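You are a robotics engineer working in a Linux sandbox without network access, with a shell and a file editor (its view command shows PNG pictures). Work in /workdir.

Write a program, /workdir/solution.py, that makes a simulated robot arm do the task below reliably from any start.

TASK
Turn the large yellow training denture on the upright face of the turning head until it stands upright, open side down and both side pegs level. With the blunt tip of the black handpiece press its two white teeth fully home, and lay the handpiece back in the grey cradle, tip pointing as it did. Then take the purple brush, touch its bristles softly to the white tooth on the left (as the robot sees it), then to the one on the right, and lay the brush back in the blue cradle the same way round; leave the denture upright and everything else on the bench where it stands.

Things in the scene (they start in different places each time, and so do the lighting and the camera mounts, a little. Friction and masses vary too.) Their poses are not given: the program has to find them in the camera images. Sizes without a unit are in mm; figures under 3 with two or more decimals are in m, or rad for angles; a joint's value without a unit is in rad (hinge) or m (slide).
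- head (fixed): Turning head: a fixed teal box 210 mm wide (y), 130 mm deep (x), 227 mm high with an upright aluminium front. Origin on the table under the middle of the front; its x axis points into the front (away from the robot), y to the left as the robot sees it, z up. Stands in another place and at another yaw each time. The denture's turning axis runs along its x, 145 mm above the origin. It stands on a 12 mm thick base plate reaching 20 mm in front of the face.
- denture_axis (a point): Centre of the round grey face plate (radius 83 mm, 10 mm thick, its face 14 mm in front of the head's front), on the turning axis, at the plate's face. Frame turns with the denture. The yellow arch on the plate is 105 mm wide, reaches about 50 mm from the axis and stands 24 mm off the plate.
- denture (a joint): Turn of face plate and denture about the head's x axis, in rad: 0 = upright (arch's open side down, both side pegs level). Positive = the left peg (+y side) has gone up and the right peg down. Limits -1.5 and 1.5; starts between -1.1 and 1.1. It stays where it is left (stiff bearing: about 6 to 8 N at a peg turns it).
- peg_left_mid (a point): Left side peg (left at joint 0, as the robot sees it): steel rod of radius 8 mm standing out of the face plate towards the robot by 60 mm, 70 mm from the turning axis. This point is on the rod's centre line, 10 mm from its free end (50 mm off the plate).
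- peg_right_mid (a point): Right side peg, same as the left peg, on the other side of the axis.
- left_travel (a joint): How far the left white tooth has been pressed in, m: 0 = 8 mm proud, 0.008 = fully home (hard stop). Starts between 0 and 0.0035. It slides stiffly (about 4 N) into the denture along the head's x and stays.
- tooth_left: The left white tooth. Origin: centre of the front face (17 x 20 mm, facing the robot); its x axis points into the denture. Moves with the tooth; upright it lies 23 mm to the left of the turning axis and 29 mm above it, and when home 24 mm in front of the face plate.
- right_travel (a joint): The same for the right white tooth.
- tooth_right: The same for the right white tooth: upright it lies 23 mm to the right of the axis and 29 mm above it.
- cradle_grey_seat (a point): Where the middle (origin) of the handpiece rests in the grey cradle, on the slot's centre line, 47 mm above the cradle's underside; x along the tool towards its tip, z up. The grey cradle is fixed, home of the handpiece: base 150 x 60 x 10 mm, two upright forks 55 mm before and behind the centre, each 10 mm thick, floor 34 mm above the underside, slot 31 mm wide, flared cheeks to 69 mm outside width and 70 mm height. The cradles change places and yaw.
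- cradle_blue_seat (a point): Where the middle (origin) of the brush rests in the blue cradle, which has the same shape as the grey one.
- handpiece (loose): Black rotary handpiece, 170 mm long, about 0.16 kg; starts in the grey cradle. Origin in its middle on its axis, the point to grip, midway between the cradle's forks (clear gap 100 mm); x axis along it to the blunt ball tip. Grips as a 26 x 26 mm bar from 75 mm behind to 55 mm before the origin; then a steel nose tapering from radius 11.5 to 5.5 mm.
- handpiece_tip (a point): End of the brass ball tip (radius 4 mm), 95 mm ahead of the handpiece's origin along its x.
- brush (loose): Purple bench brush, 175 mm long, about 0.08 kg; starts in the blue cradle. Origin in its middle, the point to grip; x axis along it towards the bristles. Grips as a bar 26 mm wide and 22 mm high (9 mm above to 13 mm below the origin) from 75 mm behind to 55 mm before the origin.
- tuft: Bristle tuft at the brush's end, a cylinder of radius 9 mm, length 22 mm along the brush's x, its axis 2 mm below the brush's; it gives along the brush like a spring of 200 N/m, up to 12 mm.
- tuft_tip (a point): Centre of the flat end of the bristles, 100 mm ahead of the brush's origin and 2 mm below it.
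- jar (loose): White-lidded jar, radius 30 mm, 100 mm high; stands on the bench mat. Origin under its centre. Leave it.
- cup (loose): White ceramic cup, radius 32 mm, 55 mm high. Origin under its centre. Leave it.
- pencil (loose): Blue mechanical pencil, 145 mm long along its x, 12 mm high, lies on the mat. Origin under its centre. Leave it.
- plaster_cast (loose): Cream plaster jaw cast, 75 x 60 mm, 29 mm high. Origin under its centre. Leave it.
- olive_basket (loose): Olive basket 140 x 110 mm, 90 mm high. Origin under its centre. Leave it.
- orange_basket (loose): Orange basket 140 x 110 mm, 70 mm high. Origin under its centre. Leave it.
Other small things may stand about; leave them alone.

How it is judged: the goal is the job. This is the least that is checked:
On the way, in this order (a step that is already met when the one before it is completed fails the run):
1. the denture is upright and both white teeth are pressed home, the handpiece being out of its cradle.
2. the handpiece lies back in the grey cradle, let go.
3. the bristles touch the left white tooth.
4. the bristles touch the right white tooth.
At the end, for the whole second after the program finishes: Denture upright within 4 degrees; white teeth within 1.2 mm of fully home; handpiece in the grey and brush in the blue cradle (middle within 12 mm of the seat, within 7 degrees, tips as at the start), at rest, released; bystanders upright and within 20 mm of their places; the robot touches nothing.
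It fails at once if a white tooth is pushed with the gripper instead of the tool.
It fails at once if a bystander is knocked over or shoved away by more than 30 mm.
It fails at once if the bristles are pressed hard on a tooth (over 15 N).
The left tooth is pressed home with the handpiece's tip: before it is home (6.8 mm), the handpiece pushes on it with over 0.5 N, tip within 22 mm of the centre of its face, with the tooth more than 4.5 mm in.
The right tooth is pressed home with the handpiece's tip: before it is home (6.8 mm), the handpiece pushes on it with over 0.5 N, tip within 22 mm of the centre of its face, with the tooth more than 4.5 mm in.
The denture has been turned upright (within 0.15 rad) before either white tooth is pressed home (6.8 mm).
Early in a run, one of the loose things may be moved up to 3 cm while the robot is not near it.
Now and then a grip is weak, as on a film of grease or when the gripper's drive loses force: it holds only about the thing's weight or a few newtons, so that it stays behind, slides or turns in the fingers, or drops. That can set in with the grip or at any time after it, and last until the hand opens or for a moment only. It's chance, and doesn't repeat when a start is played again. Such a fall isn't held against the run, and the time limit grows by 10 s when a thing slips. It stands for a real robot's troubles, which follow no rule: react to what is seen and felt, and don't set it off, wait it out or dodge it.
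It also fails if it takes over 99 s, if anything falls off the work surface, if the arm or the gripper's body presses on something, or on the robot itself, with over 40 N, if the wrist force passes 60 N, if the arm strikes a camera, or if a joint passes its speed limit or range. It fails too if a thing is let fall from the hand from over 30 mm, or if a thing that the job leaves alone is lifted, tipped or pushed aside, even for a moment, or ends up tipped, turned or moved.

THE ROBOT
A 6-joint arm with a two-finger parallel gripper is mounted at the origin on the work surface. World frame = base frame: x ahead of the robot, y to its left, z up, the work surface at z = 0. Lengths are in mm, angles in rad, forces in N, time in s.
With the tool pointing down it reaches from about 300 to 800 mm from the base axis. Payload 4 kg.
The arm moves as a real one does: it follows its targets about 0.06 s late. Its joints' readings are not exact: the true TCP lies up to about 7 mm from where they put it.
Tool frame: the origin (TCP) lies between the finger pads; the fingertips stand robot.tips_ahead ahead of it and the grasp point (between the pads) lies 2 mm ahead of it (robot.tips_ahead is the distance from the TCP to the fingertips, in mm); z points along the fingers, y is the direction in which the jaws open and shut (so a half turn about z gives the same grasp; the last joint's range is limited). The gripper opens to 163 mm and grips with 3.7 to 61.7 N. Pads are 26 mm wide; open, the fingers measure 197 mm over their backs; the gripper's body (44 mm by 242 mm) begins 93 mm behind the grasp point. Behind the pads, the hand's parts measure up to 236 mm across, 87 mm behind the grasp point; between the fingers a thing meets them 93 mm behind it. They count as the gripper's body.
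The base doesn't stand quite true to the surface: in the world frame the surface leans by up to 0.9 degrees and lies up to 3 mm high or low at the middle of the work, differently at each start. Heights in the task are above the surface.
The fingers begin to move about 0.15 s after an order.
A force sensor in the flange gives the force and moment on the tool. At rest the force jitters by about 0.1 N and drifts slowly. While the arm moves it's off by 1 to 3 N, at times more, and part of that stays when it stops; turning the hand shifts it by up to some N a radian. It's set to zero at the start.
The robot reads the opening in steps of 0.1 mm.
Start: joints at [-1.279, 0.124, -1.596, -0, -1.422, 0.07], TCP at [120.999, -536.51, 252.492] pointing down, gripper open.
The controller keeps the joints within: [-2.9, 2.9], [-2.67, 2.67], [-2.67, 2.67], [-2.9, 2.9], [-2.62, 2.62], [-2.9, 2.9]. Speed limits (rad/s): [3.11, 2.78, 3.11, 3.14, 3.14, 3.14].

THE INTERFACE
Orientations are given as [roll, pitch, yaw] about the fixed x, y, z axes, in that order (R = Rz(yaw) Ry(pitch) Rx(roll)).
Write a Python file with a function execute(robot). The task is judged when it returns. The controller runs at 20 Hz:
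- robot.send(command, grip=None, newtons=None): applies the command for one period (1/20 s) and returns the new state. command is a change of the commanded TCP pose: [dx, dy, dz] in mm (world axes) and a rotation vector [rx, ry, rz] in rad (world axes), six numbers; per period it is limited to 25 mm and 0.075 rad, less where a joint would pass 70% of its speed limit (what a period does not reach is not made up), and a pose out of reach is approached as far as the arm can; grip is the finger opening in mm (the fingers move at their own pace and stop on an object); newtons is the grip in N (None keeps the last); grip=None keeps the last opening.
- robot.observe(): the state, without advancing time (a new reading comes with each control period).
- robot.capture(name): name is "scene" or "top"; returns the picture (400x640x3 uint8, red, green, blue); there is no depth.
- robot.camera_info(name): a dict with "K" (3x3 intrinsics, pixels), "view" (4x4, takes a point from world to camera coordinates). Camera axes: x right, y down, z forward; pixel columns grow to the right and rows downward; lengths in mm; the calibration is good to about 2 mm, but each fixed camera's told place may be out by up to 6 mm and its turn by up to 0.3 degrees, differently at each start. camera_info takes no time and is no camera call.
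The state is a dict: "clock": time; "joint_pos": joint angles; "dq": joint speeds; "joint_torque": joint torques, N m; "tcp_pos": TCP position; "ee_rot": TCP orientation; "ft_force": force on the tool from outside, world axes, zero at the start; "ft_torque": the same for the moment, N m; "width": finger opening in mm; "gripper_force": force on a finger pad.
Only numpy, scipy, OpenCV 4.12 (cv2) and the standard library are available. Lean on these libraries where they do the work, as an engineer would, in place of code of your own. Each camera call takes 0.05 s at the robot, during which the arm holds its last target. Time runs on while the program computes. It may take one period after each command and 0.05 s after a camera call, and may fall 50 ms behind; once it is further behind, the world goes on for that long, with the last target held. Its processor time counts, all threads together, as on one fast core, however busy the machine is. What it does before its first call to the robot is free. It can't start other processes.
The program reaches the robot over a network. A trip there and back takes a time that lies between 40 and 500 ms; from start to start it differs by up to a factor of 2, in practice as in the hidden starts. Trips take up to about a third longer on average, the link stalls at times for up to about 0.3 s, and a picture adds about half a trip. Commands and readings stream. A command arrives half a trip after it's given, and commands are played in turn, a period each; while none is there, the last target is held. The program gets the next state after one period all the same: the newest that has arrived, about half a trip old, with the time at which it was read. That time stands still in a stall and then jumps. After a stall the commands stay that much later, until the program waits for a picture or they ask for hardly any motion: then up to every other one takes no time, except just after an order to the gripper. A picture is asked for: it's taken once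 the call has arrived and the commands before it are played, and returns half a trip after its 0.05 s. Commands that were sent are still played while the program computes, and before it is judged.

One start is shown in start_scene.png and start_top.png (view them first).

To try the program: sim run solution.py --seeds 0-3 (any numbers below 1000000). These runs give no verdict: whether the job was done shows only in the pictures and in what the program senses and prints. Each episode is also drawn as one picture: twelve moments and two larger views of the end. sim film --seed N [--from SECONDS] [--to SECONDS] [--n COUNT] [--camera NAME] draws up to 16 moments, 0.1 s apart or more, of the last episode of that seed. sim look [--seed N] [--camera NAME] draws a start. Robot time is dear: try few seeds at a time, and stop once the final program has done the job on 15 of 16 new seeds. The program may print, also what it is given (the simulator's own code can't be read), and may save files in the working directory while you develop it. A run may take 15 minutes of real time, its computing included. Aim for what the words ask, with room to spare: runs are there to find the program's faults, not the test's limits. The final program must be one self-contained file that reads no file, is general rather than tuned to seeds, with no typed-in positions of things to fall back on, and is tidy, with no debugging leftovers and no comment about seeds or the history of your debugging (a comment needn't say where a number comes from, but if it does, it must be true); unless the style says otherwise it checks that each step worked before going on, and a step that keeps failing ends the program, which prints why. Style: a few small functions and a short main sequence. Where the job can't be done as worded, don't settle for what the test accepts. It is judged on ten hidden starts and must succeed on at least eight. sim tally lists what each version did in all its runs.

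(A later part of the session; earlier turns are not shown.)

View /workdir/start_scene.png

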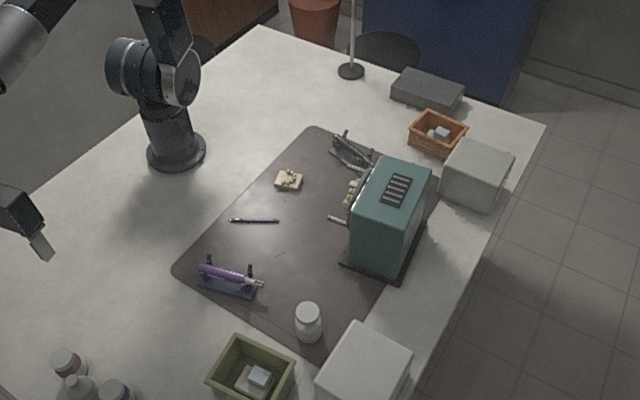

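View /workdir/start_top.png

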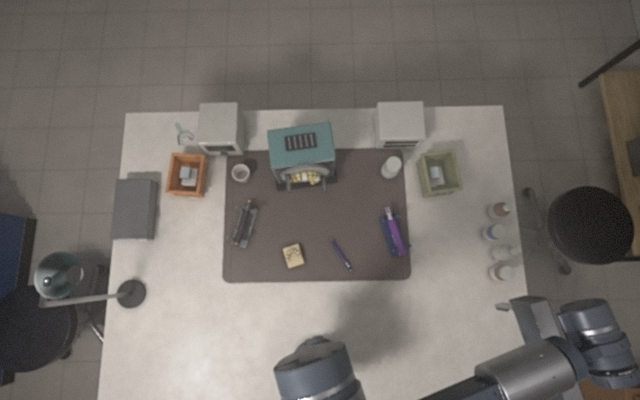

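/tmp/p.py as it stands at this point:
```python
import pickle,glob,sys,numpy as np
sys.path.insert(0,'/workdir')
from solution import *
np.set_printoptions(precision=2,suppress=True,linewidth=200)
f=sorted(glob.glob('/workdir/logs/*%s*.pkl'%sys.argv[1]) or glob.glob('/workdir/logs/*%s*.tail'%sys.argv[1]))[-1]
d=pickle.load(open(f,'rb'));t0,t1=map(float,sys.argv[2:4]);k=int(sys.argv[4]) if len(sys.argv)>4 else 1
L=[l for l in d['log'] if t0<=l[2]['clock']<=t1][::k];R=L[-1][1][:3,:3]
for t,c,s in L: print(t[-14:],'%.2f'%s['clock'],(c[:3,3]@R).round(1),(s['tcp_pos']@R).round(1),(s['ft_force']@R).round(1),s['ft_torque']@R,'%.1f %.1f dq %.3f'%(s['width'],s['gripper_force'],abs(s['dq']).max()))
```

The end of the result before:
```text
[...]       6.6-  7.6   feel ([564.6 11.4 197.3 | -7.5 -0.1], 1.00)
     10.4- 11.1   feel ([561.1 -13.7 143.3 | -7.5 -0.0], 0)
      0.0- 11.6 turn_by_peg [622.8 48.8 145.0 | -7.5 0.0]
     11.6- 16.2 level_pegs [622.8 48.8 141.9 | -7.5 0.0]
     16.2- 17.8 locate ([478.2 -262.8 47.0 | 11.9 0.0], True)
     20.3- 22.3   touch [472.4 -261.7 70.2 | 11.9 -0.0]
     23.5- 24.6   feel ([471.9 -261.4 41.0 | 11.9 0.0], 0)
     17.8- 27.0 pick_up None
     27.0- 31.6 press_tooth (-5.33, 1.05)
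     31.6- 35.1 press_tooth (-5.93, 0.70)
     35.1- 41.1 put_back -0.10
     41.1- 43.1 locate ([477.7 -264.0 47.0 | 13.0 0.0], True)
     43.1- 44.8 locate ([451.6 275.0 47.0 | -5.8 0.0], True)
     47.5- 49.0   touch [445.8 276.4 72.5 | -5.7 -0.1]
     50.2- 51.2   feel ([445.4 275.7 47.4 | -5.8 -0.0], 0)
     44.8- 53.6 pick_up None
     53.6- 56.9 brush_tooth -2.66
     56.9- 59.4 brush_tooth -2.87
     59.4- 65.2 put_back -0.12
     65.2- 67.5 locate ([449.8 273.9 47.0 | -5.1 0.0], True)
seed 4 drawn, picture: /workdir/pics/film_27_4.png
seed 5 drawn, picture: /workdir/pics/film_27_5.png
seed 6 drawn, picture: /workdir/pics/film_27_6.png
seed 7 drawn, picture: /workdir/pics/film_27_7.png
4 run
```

```bash
cd /workdir; python3 /tmp/p.py 12713 49 50.8 2; python3 /tmp/p.py 12713 60.5 62.3 1; cat > /tmp/pk.py <<'E'
import pickle,glob,sys,numpy as np,itertools
for a in sys.argv[1:]:
    d=pickle.load(open(glob.glob(f'/workdir/logs/*{a}.pkl')[0],'rb'))
    o=[]
    for k,g in itertools.groupby(d['log'],key=lambda l:l[0]):
        g=list(g);f=[np.linalg.norm(l[2]['ft_force']-[1.2,7.5,0]) for l in g];i=np.argmax(f)
        if f[i]>14:o.append('%s@%.1f:%d'%(k[-14:],g[i][2]['clock'],f[i]))
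    print(a,' '.join(o))
E
python3 /tmp/pk.py 12714 12713 12719 12717;python3 /tmp/p.py 12719 8.4 12.6 3;python3 /tmp/p.py 12719 15.5 17.4 2
```

View /workdir/pics/film_27_6.png

```text
pick_up 49.02 [ 470.4 -149.7   39.8] [ 470.4 -149.8   40.2] [-2.2 -3.3  0.1] [-0.18  0.13  0.15] 26.3 3.7 dq 0.002
pick_up 49.11 [ 470.4 -149.7   39.8] [ 470.4 -149.8   40.2] [-2.3 -3.4  0. ] [-0.18  0.12  0.15] 26.3 3.7 dq 0.001
pick_up 49.22 [ 470.4 -149.7   39.8] [ 470.5 -149.9   40.2] [-2.2 -3.2  0.7] [-0.16  0.17  0.12] 26.0 34.8 dq 0.002
pick_up 49.32 [ 470.4 -149.7   39.8] [ 470.5 -149.9   40.2] [-2.  -3.   0.7] [-0.17  0.18  0.15] 26.0 34.8 dq 0.001
pick_up 49.42 [ 470.4 -149.7   40.1] [ 470.5 -149.9   40.2] [-2.3 -3.   0.4] [-0.16  0.16  0.14] 26.0 34.8 dq 0.001
pick_up 49.52 [ 470.4 -149.7   45.6] [ 470.5 -149.9   40.2] [-2.  -3.4 -0.9] [-0.22  0.15  0.16] 26.0 34.8 dq 0.004
pick_up 49.62 [ 470.4 -149.7   57.3] [ 470.6 -149.9   42.5] [-1.8 -3.5 -1.2] [-0.23  0.11  0.17] 26.0 34.8 dq 0.160
pick_up 49.72 [ 470.4 -149.7   69.3] [ 469.5 -149.6   52.2] [-2.1 -3.  -0.6] [-0.21  0.16  0.13] 26.0 34.8 dq 0.275
pick_up 49.82 [ 470.4 -149.7   78.9] [ 471.1 -150.    67.4] [-0.9 -3.3  0.7] [-0.24  0.12  0.13] 26.0 34.8 dq 0.241
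pick_up 49.92 [ 470.4 -149.7   91. ] [ 472.4 -150.3   79.7] [-1.  -3.8 -0.1] [-0.22  0.13  0.14] 26.0 34.8 dq 0.200
pick_up 50.02 [ 470.4 -149.7  109.2] [ 470.9 -149.9   88.6] [-1.2 -3.8 -1.1] [-0.27  0.11  0.15] 26.0 11.1 dq 0.291
pick_up 50.12 [ 470.4 -149.7  130.1] [ 469.  -149.5  102.5] [-2.8 -2.9 -1.2] [-0.22  0.15  0.16] 25.9 35.0 dq 0.403
pick_up 50.22 [ 470.4 -149.7  148.5] [ 469.4 -149.6  123.6] [-2.7 -4.  -0.6] [-0.22  0.16  0.14] 25.9 35.0 dq 0.430
pick_up 50.32 [ 470.4 -149.7  160.4] [ 470.8 -149.9  145.3] [-2.2 -2.7 -0.4] [-0.22  0.12  0.15] 25.9 35.0 dq 0.355
pick_up 50.42 [ 470.4 -149.7  164.8] [ 471.8 -150.2  160.8] [-1.4 -4.5  0.8] [-0.21  0.1   0.12] 25.9 35.0 dq 0.207
pick_up 50.52 [ 470.4 -149.7  165. ] [ 471.8 -150.2  166.8] [-2.  -3.3 -0.4] [-0.24  0.11  0.15] 25.9 35.0 dq 0.056
brush_tooth 50.62 [ 470.3 -148.9  165. ] [ 471.3 -150.   166.9] [-1.5 -3.4 -0.6] [-0.23  0.13  0.12] 25.9 35.0 dq 0.002
brush_tooth 50.72 [ 469.6 -143.7  165.1] [ 471.2 -150.   166.7] [-1.7 -4.  -1. ] [-0.26  0.12  0.13] 25.9 35.0 dq 0.031
put_back 60.52 [ 471. -149.   49.] [ 470.9 -149.3   51.4] [-2.1 -3.5 -0.2] [-0.22  0.14  0.16] 25.9 35.0 dq 0.032
put_back 60.57 [ 471.  -149.    48.2] [ 470.9 -149.3   50.6] [-2.  -3.7 -0.4] [-0.23  0.15  0.15] 25.9 35.0 dq 0.034
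put_back 60.62 [ 471.  -149.    47.5] [ 470.9 -149.3   49.9] [-2.1 -3.5 -0.1] [-0.25  0.13  0.15] 25.9 35.0 dq 0.031
put_back 60.67 [ 471.  -149.    46.7] [ 470.9 -149.3   49.1] [-1.9 -3.8 -0.5] [-0.23  0.13  0.15] 25.9 35.0 dq 0.032
put_back 60.72 [ 471. -149.   46.] [ 470.9 -149.3   48.4] [-1.6 -3.8 -0.3] [-0.21  0.11  0.15] 25.9 35.0 dq 0.031
put_back 60.77 [ 471.  -149.    45.2] [ 470.9 -149.3   47.6] [-1.8 -3.9 -0.3] [-0.22  0.13  0.16] 25.9 35.0 dq 0.032
put_back 60.82 [ 471.  -149.    44.5] [ 470.9 -149.3   46.9] [-1.4 -4.2 -0.9] [-0.22  0.13  0.13] 25.9 35.0 dq 0.032
put_back 60.87 [ 471.  -149.    43.7] [ 470.9 -149.3   46.1] [-2.  -3.6 -0.5] [-0.2   0.12  0.14] 25.9 35.0 dq 0.031
put_back 60.92 [ 471. -149.   43.] [ 470.9 -149.3   45.4] [-1.4 -4.  -0.3] [-0.23  0.14  0.16] 25.9 35.0 dq 0.031
put_back 60.97 [ 471.  -149.    42.2] [ 470.9 -149.3   44.6] [-2.8 -3.7  2.4] [-0.18  0.14  0.16] 25.9 35.0 dq 0.029
put_back 61.01 [ 471.  -149.    42.2] [ 471.1 -149.4   44.2] [-4.8 -3.9 10.4] [-0.13  0.01  0.16] 25.9 35.0 dq 0.027
put_back 61.06 [ 471.  -149.    41.5] [ 471.4 -149.4   43.8] [-5.1 -4.4 12.2] [-0.19  0.02  0.16] 25.9 35.0 dq 0.032
put_back 61.12 [ 471.  -149.    40.7] [ 471.4 -149.4   43.1] [-1.9 -3.8  1.1] [-0.24 -0.01  0.14] 26.0 3.7 dq 0.020
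put_back 61.17 [ 471. -149.   40.] [ 471.2 -149.4   42.5] [-1.6 -3.8  1.2] [-0.25  0.01  0.12] 26.0 3.7 dq 0.019
put_back 61.22 [ 471.  -149.    39.2] [ 471.2 -149.4   42. ] [-2.5 -5.4  7.7] [-0.55  0.25  0.13] 26.2 3.7 dq 0.022
put_back 61.27 [ 471.  -149.    43.5] [ 471.3 -149.4   41.5] [-3.3 -3.7  8.5] [-0.15  0.37  0.15] 26.2 3.7 dq 0.023
put_back 61.32 [ 471.  -149.    43.5] [ 471.4 -149.4   40.9] [-2.7 -2.   8.6] [0.18 0.32 0.15] 26.2 3.7 dq 0.034
put_back 61.37 [ 471.  -149.    43.5] [ 471.4 -149.4   40.6] [-1.4 -3.3  4.4] [-0.09  0.03  0.15] 26.2 3.7 dq 0.008
put_back 61.42 [ 471.  -149.    43.5] [ 471.1 -149.3   41.2] [-1.7 -3.7 -0.4] [-0.22  0.1   0.15] 26.2 3.7 dq 0.062
put_back 61.47 [ 471.  -149.    43.5] [ 470.7 -149.2   41.8] [-2.  -3.7 -0. ] [-0.22  0.15  0.16] 26.2 3.7 dq 0.027
put_back 61.52 [ 471.  -149.    43.5] [ 470.6 -149.2   42.2] [-1.9 -4.  -0.4] [-0.22  0.12  0.15] 26.2 3.7 dq 0.012
put_back 61.57 [ 471.  -149.    43.5] [ 470.6 -149.2   42.3] [-1.7 -3.5 -0.6] [-0.23  0.12  0.14] 26.2 3.7 dq 0.008
put_back 61.62 [ 471.  -149.    43.5] [ 470.5 -149.2   42.5] [-1.8 -3.8 -0.6] [-0.25  0.14  0.15] 26.2 3.7 dq 0.009
put_back 61.66 [ 471.  -149.    43.5] [ 470.5 -149.1   42.5] [-2.  -3.4 -0.7] [-0.23  0.13  0.15] 26.2 3.7 dq 0.006
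put_back 61.72 [ 471.  -149.    43.5] [ 470.5 -149.1   42.7] [-2.1 -3.7 -0.1] [-0.25  0.14  0.15] 26.2 3.7 dq 0.007
put_back 61.77 [ 471.  -149.    43.5] [ 470.5 -149.1   42.9] [-2.2 -3.8 -0.6] [-0.23  0.14  0.15] 26.2 3.7 dq 0.007
put_back 61.82 [ 471.  -149.    43.5] [ 470.5 -149.1   43. ] [-1.7 -3.9 -0.1] [-0.26  0.13  0.15] 26.4 0.0 dq 0.007
put_back 61.87 [ 471.  -149.    43.5] [ 470.5 -149.1   43.2] [-1.8 -4.1  0. ] [-0.23  0.13  0.16] 31.6 0.0 dq 0.004
put_back 61.92 [ 471.  -149.    43.5] [ 470.6 -149.1   43.3] [-1.8 -3.8 -0.2] [-0.23  0.13  0.16] 39.6 0.0 dq 0.004
put_back 61.97 [ 471.  -149.    43.5] [ 470.6 -149.1   43.4] [-1.7 -4.  -0.2] [-0.25  0.12  0.14] 43.8 0.0 dq 0.003
put_back 62.02 [ 471.  -149.    43.8] [ 470.6 -149.1   43.4] [-1.6 -3.8  0.2] [-0.23  0.13  0.16] 45.2 0.0 dq 0.001
put_back 62.07 [ 471.  -149.    45.4] [ 470.6 -149.1   43.4] [-1.7 -3.6 -0.1] [-0.23  0.12  0.17] 45.7 0.0 dq 0.001
put_back 62.12 [ 471.  -149.    48.9] [ 470.5 -149.1   43.4] [-1.4 -3.7 -0.1] [-0.23  0.1   0.15] 45.9 0.0 dq 0.008
put_back 62.17 [ 471.  -149.    54.3] [ 470.2 -149.    43.7] [-1.7 -3.8 -0.5] [-0.25  0.1   0.14] 45.9 0.0 dq 0.048
put_back 62.22 [ 471.  -149.    61.1] [ 469.4 -148.8   44.7] [-1.9 -3.5 -0.8] [-0.22  0.11  0.13] 45.9 0.0 dq 0.122
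put_back 62.26 [ 471.  -149.    68.4] [ 468.3 -148.6   46.6] [-1.7 -3.5 -1.3] [-0.22  0.1   0.14] 46.0 0.0 dq 0.194
12714 level_pegs@16.1:34 locate@16.5:14 pick_up/touch@21.8:26 press_tooth@34.2:14 put_back@39.4:33 pick_up/touch@48.5:27 put_back@64.6:34
12713 n_by_peg/touch@5.7:18 rn_by_peg/feel@7.8:19 turn_by_peg@8.3:16 level_pegs@12.8:31 locate@13.1:14 pick_up@15.9:14 pick_up/touch@18.9:36 press_tooth@31.7:23 put_back@36.2:38 pick_up/touch@45.6:29 put_back@61.1:17
12719 n_by_peg/touch@6.1:23 turn_by_peg@9.0:25 level_pegs@17.1:32 locate@17.5:16 pick_up@20.5:14 pick_up/touch@23.5:28 pick_up@27.3:20 press_tooth@33.2:29 put_back@42.1:37 pick_up@49.5:14 pick_up/touch@51.6:32 brush_tooth@57.1:14 put_back@68.7:46 locate@70.7:14
12717 n_by_peg/touch@5.4:15 level_pegs@16.0:37 pick_up/touch@22.1:26 press_tooth@31.4:22 put_back@39.7:33 pick_up/touch@48.8:30 put_back@64.0:40
rn_by_peg/feel 8.44 [569.7 -26.  200.9] [569.8 -25.9 201.5] [-4.6  6.1 -0.8] [ 1.43 -0.1  -0.17] 19.7 3.7 dq 0.002
turn_by_peg 8.59 [569.7 -24.1 200.9] [569.8 -25.9 201.5] [-4.6  5.7 -0.8] [ 1.43 -0.12 -0.17] 19.7 3.7 dq 0.001
turn_by_peg 8.74 [569.7 -24.1 200.9] [569.8 -25.9 201.5] [-4.8  6.1 -1. ] [ 1.43 -0.1  -0.15] 19.7 3.7 dq 0.031
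turn_by_peg 8.89 [569.7 -24.1 200.9] [569.8 -25.8 201.5] [-5.7  5.9 -0.6] [ 1.44  0.01 -0.12] 19.6 3.7 dq 0.001
turn_by_peg 9.04 [569.7 -24.5 200.7] [569.7 -25.4 201.1] [ 2.5  5.9 -3.4] [ 1.58 -1.43 -0.19] 15.8 14.1 dq 0.006
turn_by_peg 9.19 [569.7 -26.4 199.3] [569.7 -25.3 201.1] [ 1.4  4.9 -4.5] [ 1.27 -1.37 -0.17] 15.8 14.0 dq 0.001
turn_by_peg 9.34 [569.7 -29.8 196.6] [569.7 -25.4 201.1] [-2.1  5.2  0.9] [ 1.39 -0.61 -0.2 ] 15.8 14.0 dq 0.025
turn_by_peg 9.48 [569.7 -34.2 192.6] [569.7 -27.  200. ] [-3.   9.4 -0.5] [ 2.27 -0.34 -0.21] 15.8 14.0 dq 0.043
turn_by_peg 9.64 [569.7 -39.1 187.2] [569.6 -31.2 197.1] [-4.8  8.1  2.8] [ 2.08 -0.06 -0.2 ] 15.8 14.0 dq 0.056
turn_by_peg 9.79 [569.7 -43.8 180.6] [569.5 -36.3 192.7] [-7.3  4.7  8. ] [ 1.5   0.43 -0.19] 15.8 14.0 dq 0.062
turn_by_peg 9.94 [569.7 -47.9 173.3] [569.4 -41.4 186.6] [-8.3  5.5  7.3] [ 1.57  0.55 -0.21] 15.8 14.0 dq 0.084
turn_by_peg 10.09 [569.7 -51.1 165.6] [569.3 -45.7 179.2] [-8.9  5.8  8.4] [ 1.59  0.63 -0.19] 15.8 14.0 dq 0.094
turn_by_peg 10.24 [569.7 -53.1 158.3] [569.2 -49.2 171.5] [-8.4  5.1  8.5] [ 1.61  0.67 -0.19] 15.8 14.0 dq 0.095
turn_by_peg 10.39 [569.7 -54.2 152. ] [569.1 -51.5 164. ] [-9.8  5.3  7.6] [ 1.63  0.77 -0.22] 15.8 14.0 dq 0.088
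turn_by_peg 10.54 [569.7 -54.7 147.1] [569.  -52.9 157.2] [-9.1  5.7  8.5] [ 1.54  0.86 -0.22] 15.8 14.0 dq 0.075
turn_by_peg 10.69 [569.7 -54.8 144. ] [568.9 -53.6 151.8] [-10.6   3.9   9.2] [ 1.34  0.96 -0.24] 15.8 14.0 dq 0.055
turn_by_peg 10.84 [569.7 -54.8 143. ] [568.8 -53.9 148.1] [-10.    3.4   9.1] [ 1.16  0.97 -0.25] 15.8 14.0 dq 0.032
turn_by_peg 10.99 [569.7 -54.8 143. ] [568.8 -54.  146.5] [-10.7   3.2   9.2] [ 1.09  1.   -0.24] 15.8 14.0 dq 0.007
turn_by_peg 11.13 [569.7 -54.8 143. ] [568.8 -54.  146.3] [-10.8   2.8   9.2] [ 1.12  1.04 -0.25] 15.8 14.0 dq 0.001
turn_by_peg 11.29 [569.7 -54.8 143. ] [568.9 -54.  146.2] [-9.3  2.9  6.6] [ 0.94  0.78 -0.15] 16.0 3.7 dq 0.002
turn_by_peg 11.44 [569.7 -54.8 143. ] [569.5 -54.6 145.6] [-6.5 -2.   0.6] [-0.08  0.18 -0.13] 29.4 0.0 dq 0.014
rn_by_peg/feel 11.59 [569.7 -54.8 143. ] [569.4 -54.9 144.1] [-6.2 -2.1  0.4] [-0.08  0.19 -0.13] 35.7 0.0 dq 0.015
rn_by_peg/feel 11.74 [569.7 -54.8 143. ] [569.4 -55.  143.4] [-6.1 -1.9  0.5] [-0.08  0.21 -0.12] 35.9 0.0 dq 0.005
rn_by_peg/feel 11.89 [569.7 -54.8 143. ] [569.6 -55.  143.4] [-6.2 -1.7  0.1] [-0.08  0.21 -0.13] 36.0 0.0 dq 0.002
rn_by_peg/feel 12.04 [569.7 -54.8 143. ] [569.6 -55.  143.3] [-6.3 -1.8  0.7] [-0.08  0.2  -0.12] 22.4 0.0 dq 0.002
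rn_by_peg/feel 12.19 [569.7 -54.8 143. ] [569.6 -54.9 143.3] [-6.2  5.6  0.9] [ 1.41  0.19 -0.13] 17.8 3.7 dq 0.002
rn_by_peg/feel 12.22 [569.7 -54.8 143. ] [569.6 -54.9 143.3] [-6.2  5.4  1.1] [ 1.39  0.17 -0.15] 17.8 3.7 dq 0.002
turn_by_peg 12.49 [569.7 -54.8 143. ] [569.6 -54.9 143.3] [-6.2  5.1  0.9] [ 1.4   0.2  -0.14] 17.8 3.7 dq 0.001
level_pegs 15.54 [569.7  16.  179.1] [570.1  15.8 182.5] [-6.3 -1.9  0.6] [-0.08  0.21 -0.15] 123.0 0.0 dq 0.028
level_pegs 15.64 [569.7  16.  177.7] [569.9  15.8 180.9] [-6.7 -1.6  0.6] [-0.07  0.2  -0.14] 123.0 0.0 dq 0.028
level_pegs 15.74 [569.7  16.  176.3] [569.8  15.8 179.4] [-6.  -1.3  0.7] [-0.04  0.2  -0.14] 123.0 0.0 dq 0.027
level_pegs 15.84 [569.7  16.  174.9] [569.8  15.8 177.9] [-5.7 -1.6 -0. ] [-0.05  0.18 -0.13] 123.0 0.0 dq 0.025
level_pegs 15.94 [569.7  16.  173.5] [569.8  15.8 176.5] [-6.4 -1.7  0.3] [-0.06  0.19 -0.13] 123.0 0.0 dq 0.026
level_pegs 16.04 [569.7  16.  172.1] [569.8  15.8 175.1] [-6.3 -2.   0.6] [-0.07  0.18 -0.13] 123.0 0.0 dq 0.027
level_pegs 16.14 [569.7  16.  170.7] [569.7  15.8 173.7] [-6.3 -1.9  0.4] [-0.08  0.22 -0.13] 123.0 0.0 dq 0.027
level_pegs 16.24 [569.7  16.  169.3] [569.7  15.8 172.3] [-6.7 -2.1  0.6] [-0.09  0.21 -0.14] 123.0 0.0 dq 0.028
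level_pegs 16.34 [569.7  16.  167.9] [569.7  15.8 170.9] [-6.4 -2.4  0.3] [-0.07  0.21 -0.13] 123.0 0.0 dq 0.027
level_pegs 16.44 [569.7  16.  166.5] [569.7  15.8 169.5] [-6.2 -1.7  0.8] [-0.08  0.2  -0.13] 123.0 0.0 dq 0.027
level_pegs 16.54 [569.7  16.  165.1] [569.7  15.8 168.1] [-6.1 -2.1  0.4] [-0.06  0.19 -0.13] 123.0 0.0 dq 0.027
level_pegs 16.64 [569.7  16.  163.7] [569.7  15.8 166.7] [-5.7 -2.1  0.3] [-0.07  0.18 -0.12] 123.0 0.0 dq 0.026
level_pegs 16.74 [569.7  16.  162.3] [569.8  15.8 165.8] [-8.1 -3.5  7.4] [-0.8   0.69 -0.27] 123.0 3.4 dq 0.012
level_pegs 16.84 [569.7  16.  160.9] [569.8  15.7 164.8] [-8.4 -4.3  7.3] [-1.02  0.73 -0.3 ] 123.0 3.5 dq 0.027
level_pegs 16.94 [569.7  16.  159.5] [569.8  15.5 163.6] [-11.1  -3.6  20.4] [-0.91  1.26 -0.29] 123.0 10.0 dq 0.006
level_pegs 17.04 [569.7  16.  165.1] [569.8  15.5 163.6] [-14.8  -3.9  25. ] [-0.93  2.03 -0.35] 123.0 12.4 dq 0.002
level_pegs 17.05 [569.7  16.  165.1] [569.8  15.5 163.6] [-15.1  -3.6  25.5] [-0.94  2.13 -0.35] 123.0 12.6 dq 0.001
level_pegs 17.24 [569.7  16.  165.1] [569.8  15.5 163.8] [-7.8 -3.7  9.1] [-0.64  0.57 -0.23] 123.0 4.3 dq 0.001
level_pegs 17.34 [569.7  16.  165.1] [569.8  15.5 163.8] [-7.6 -4.   8.7] [-0.64  0.51 -0.23] 123.0 4.3 dq 0.001
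```

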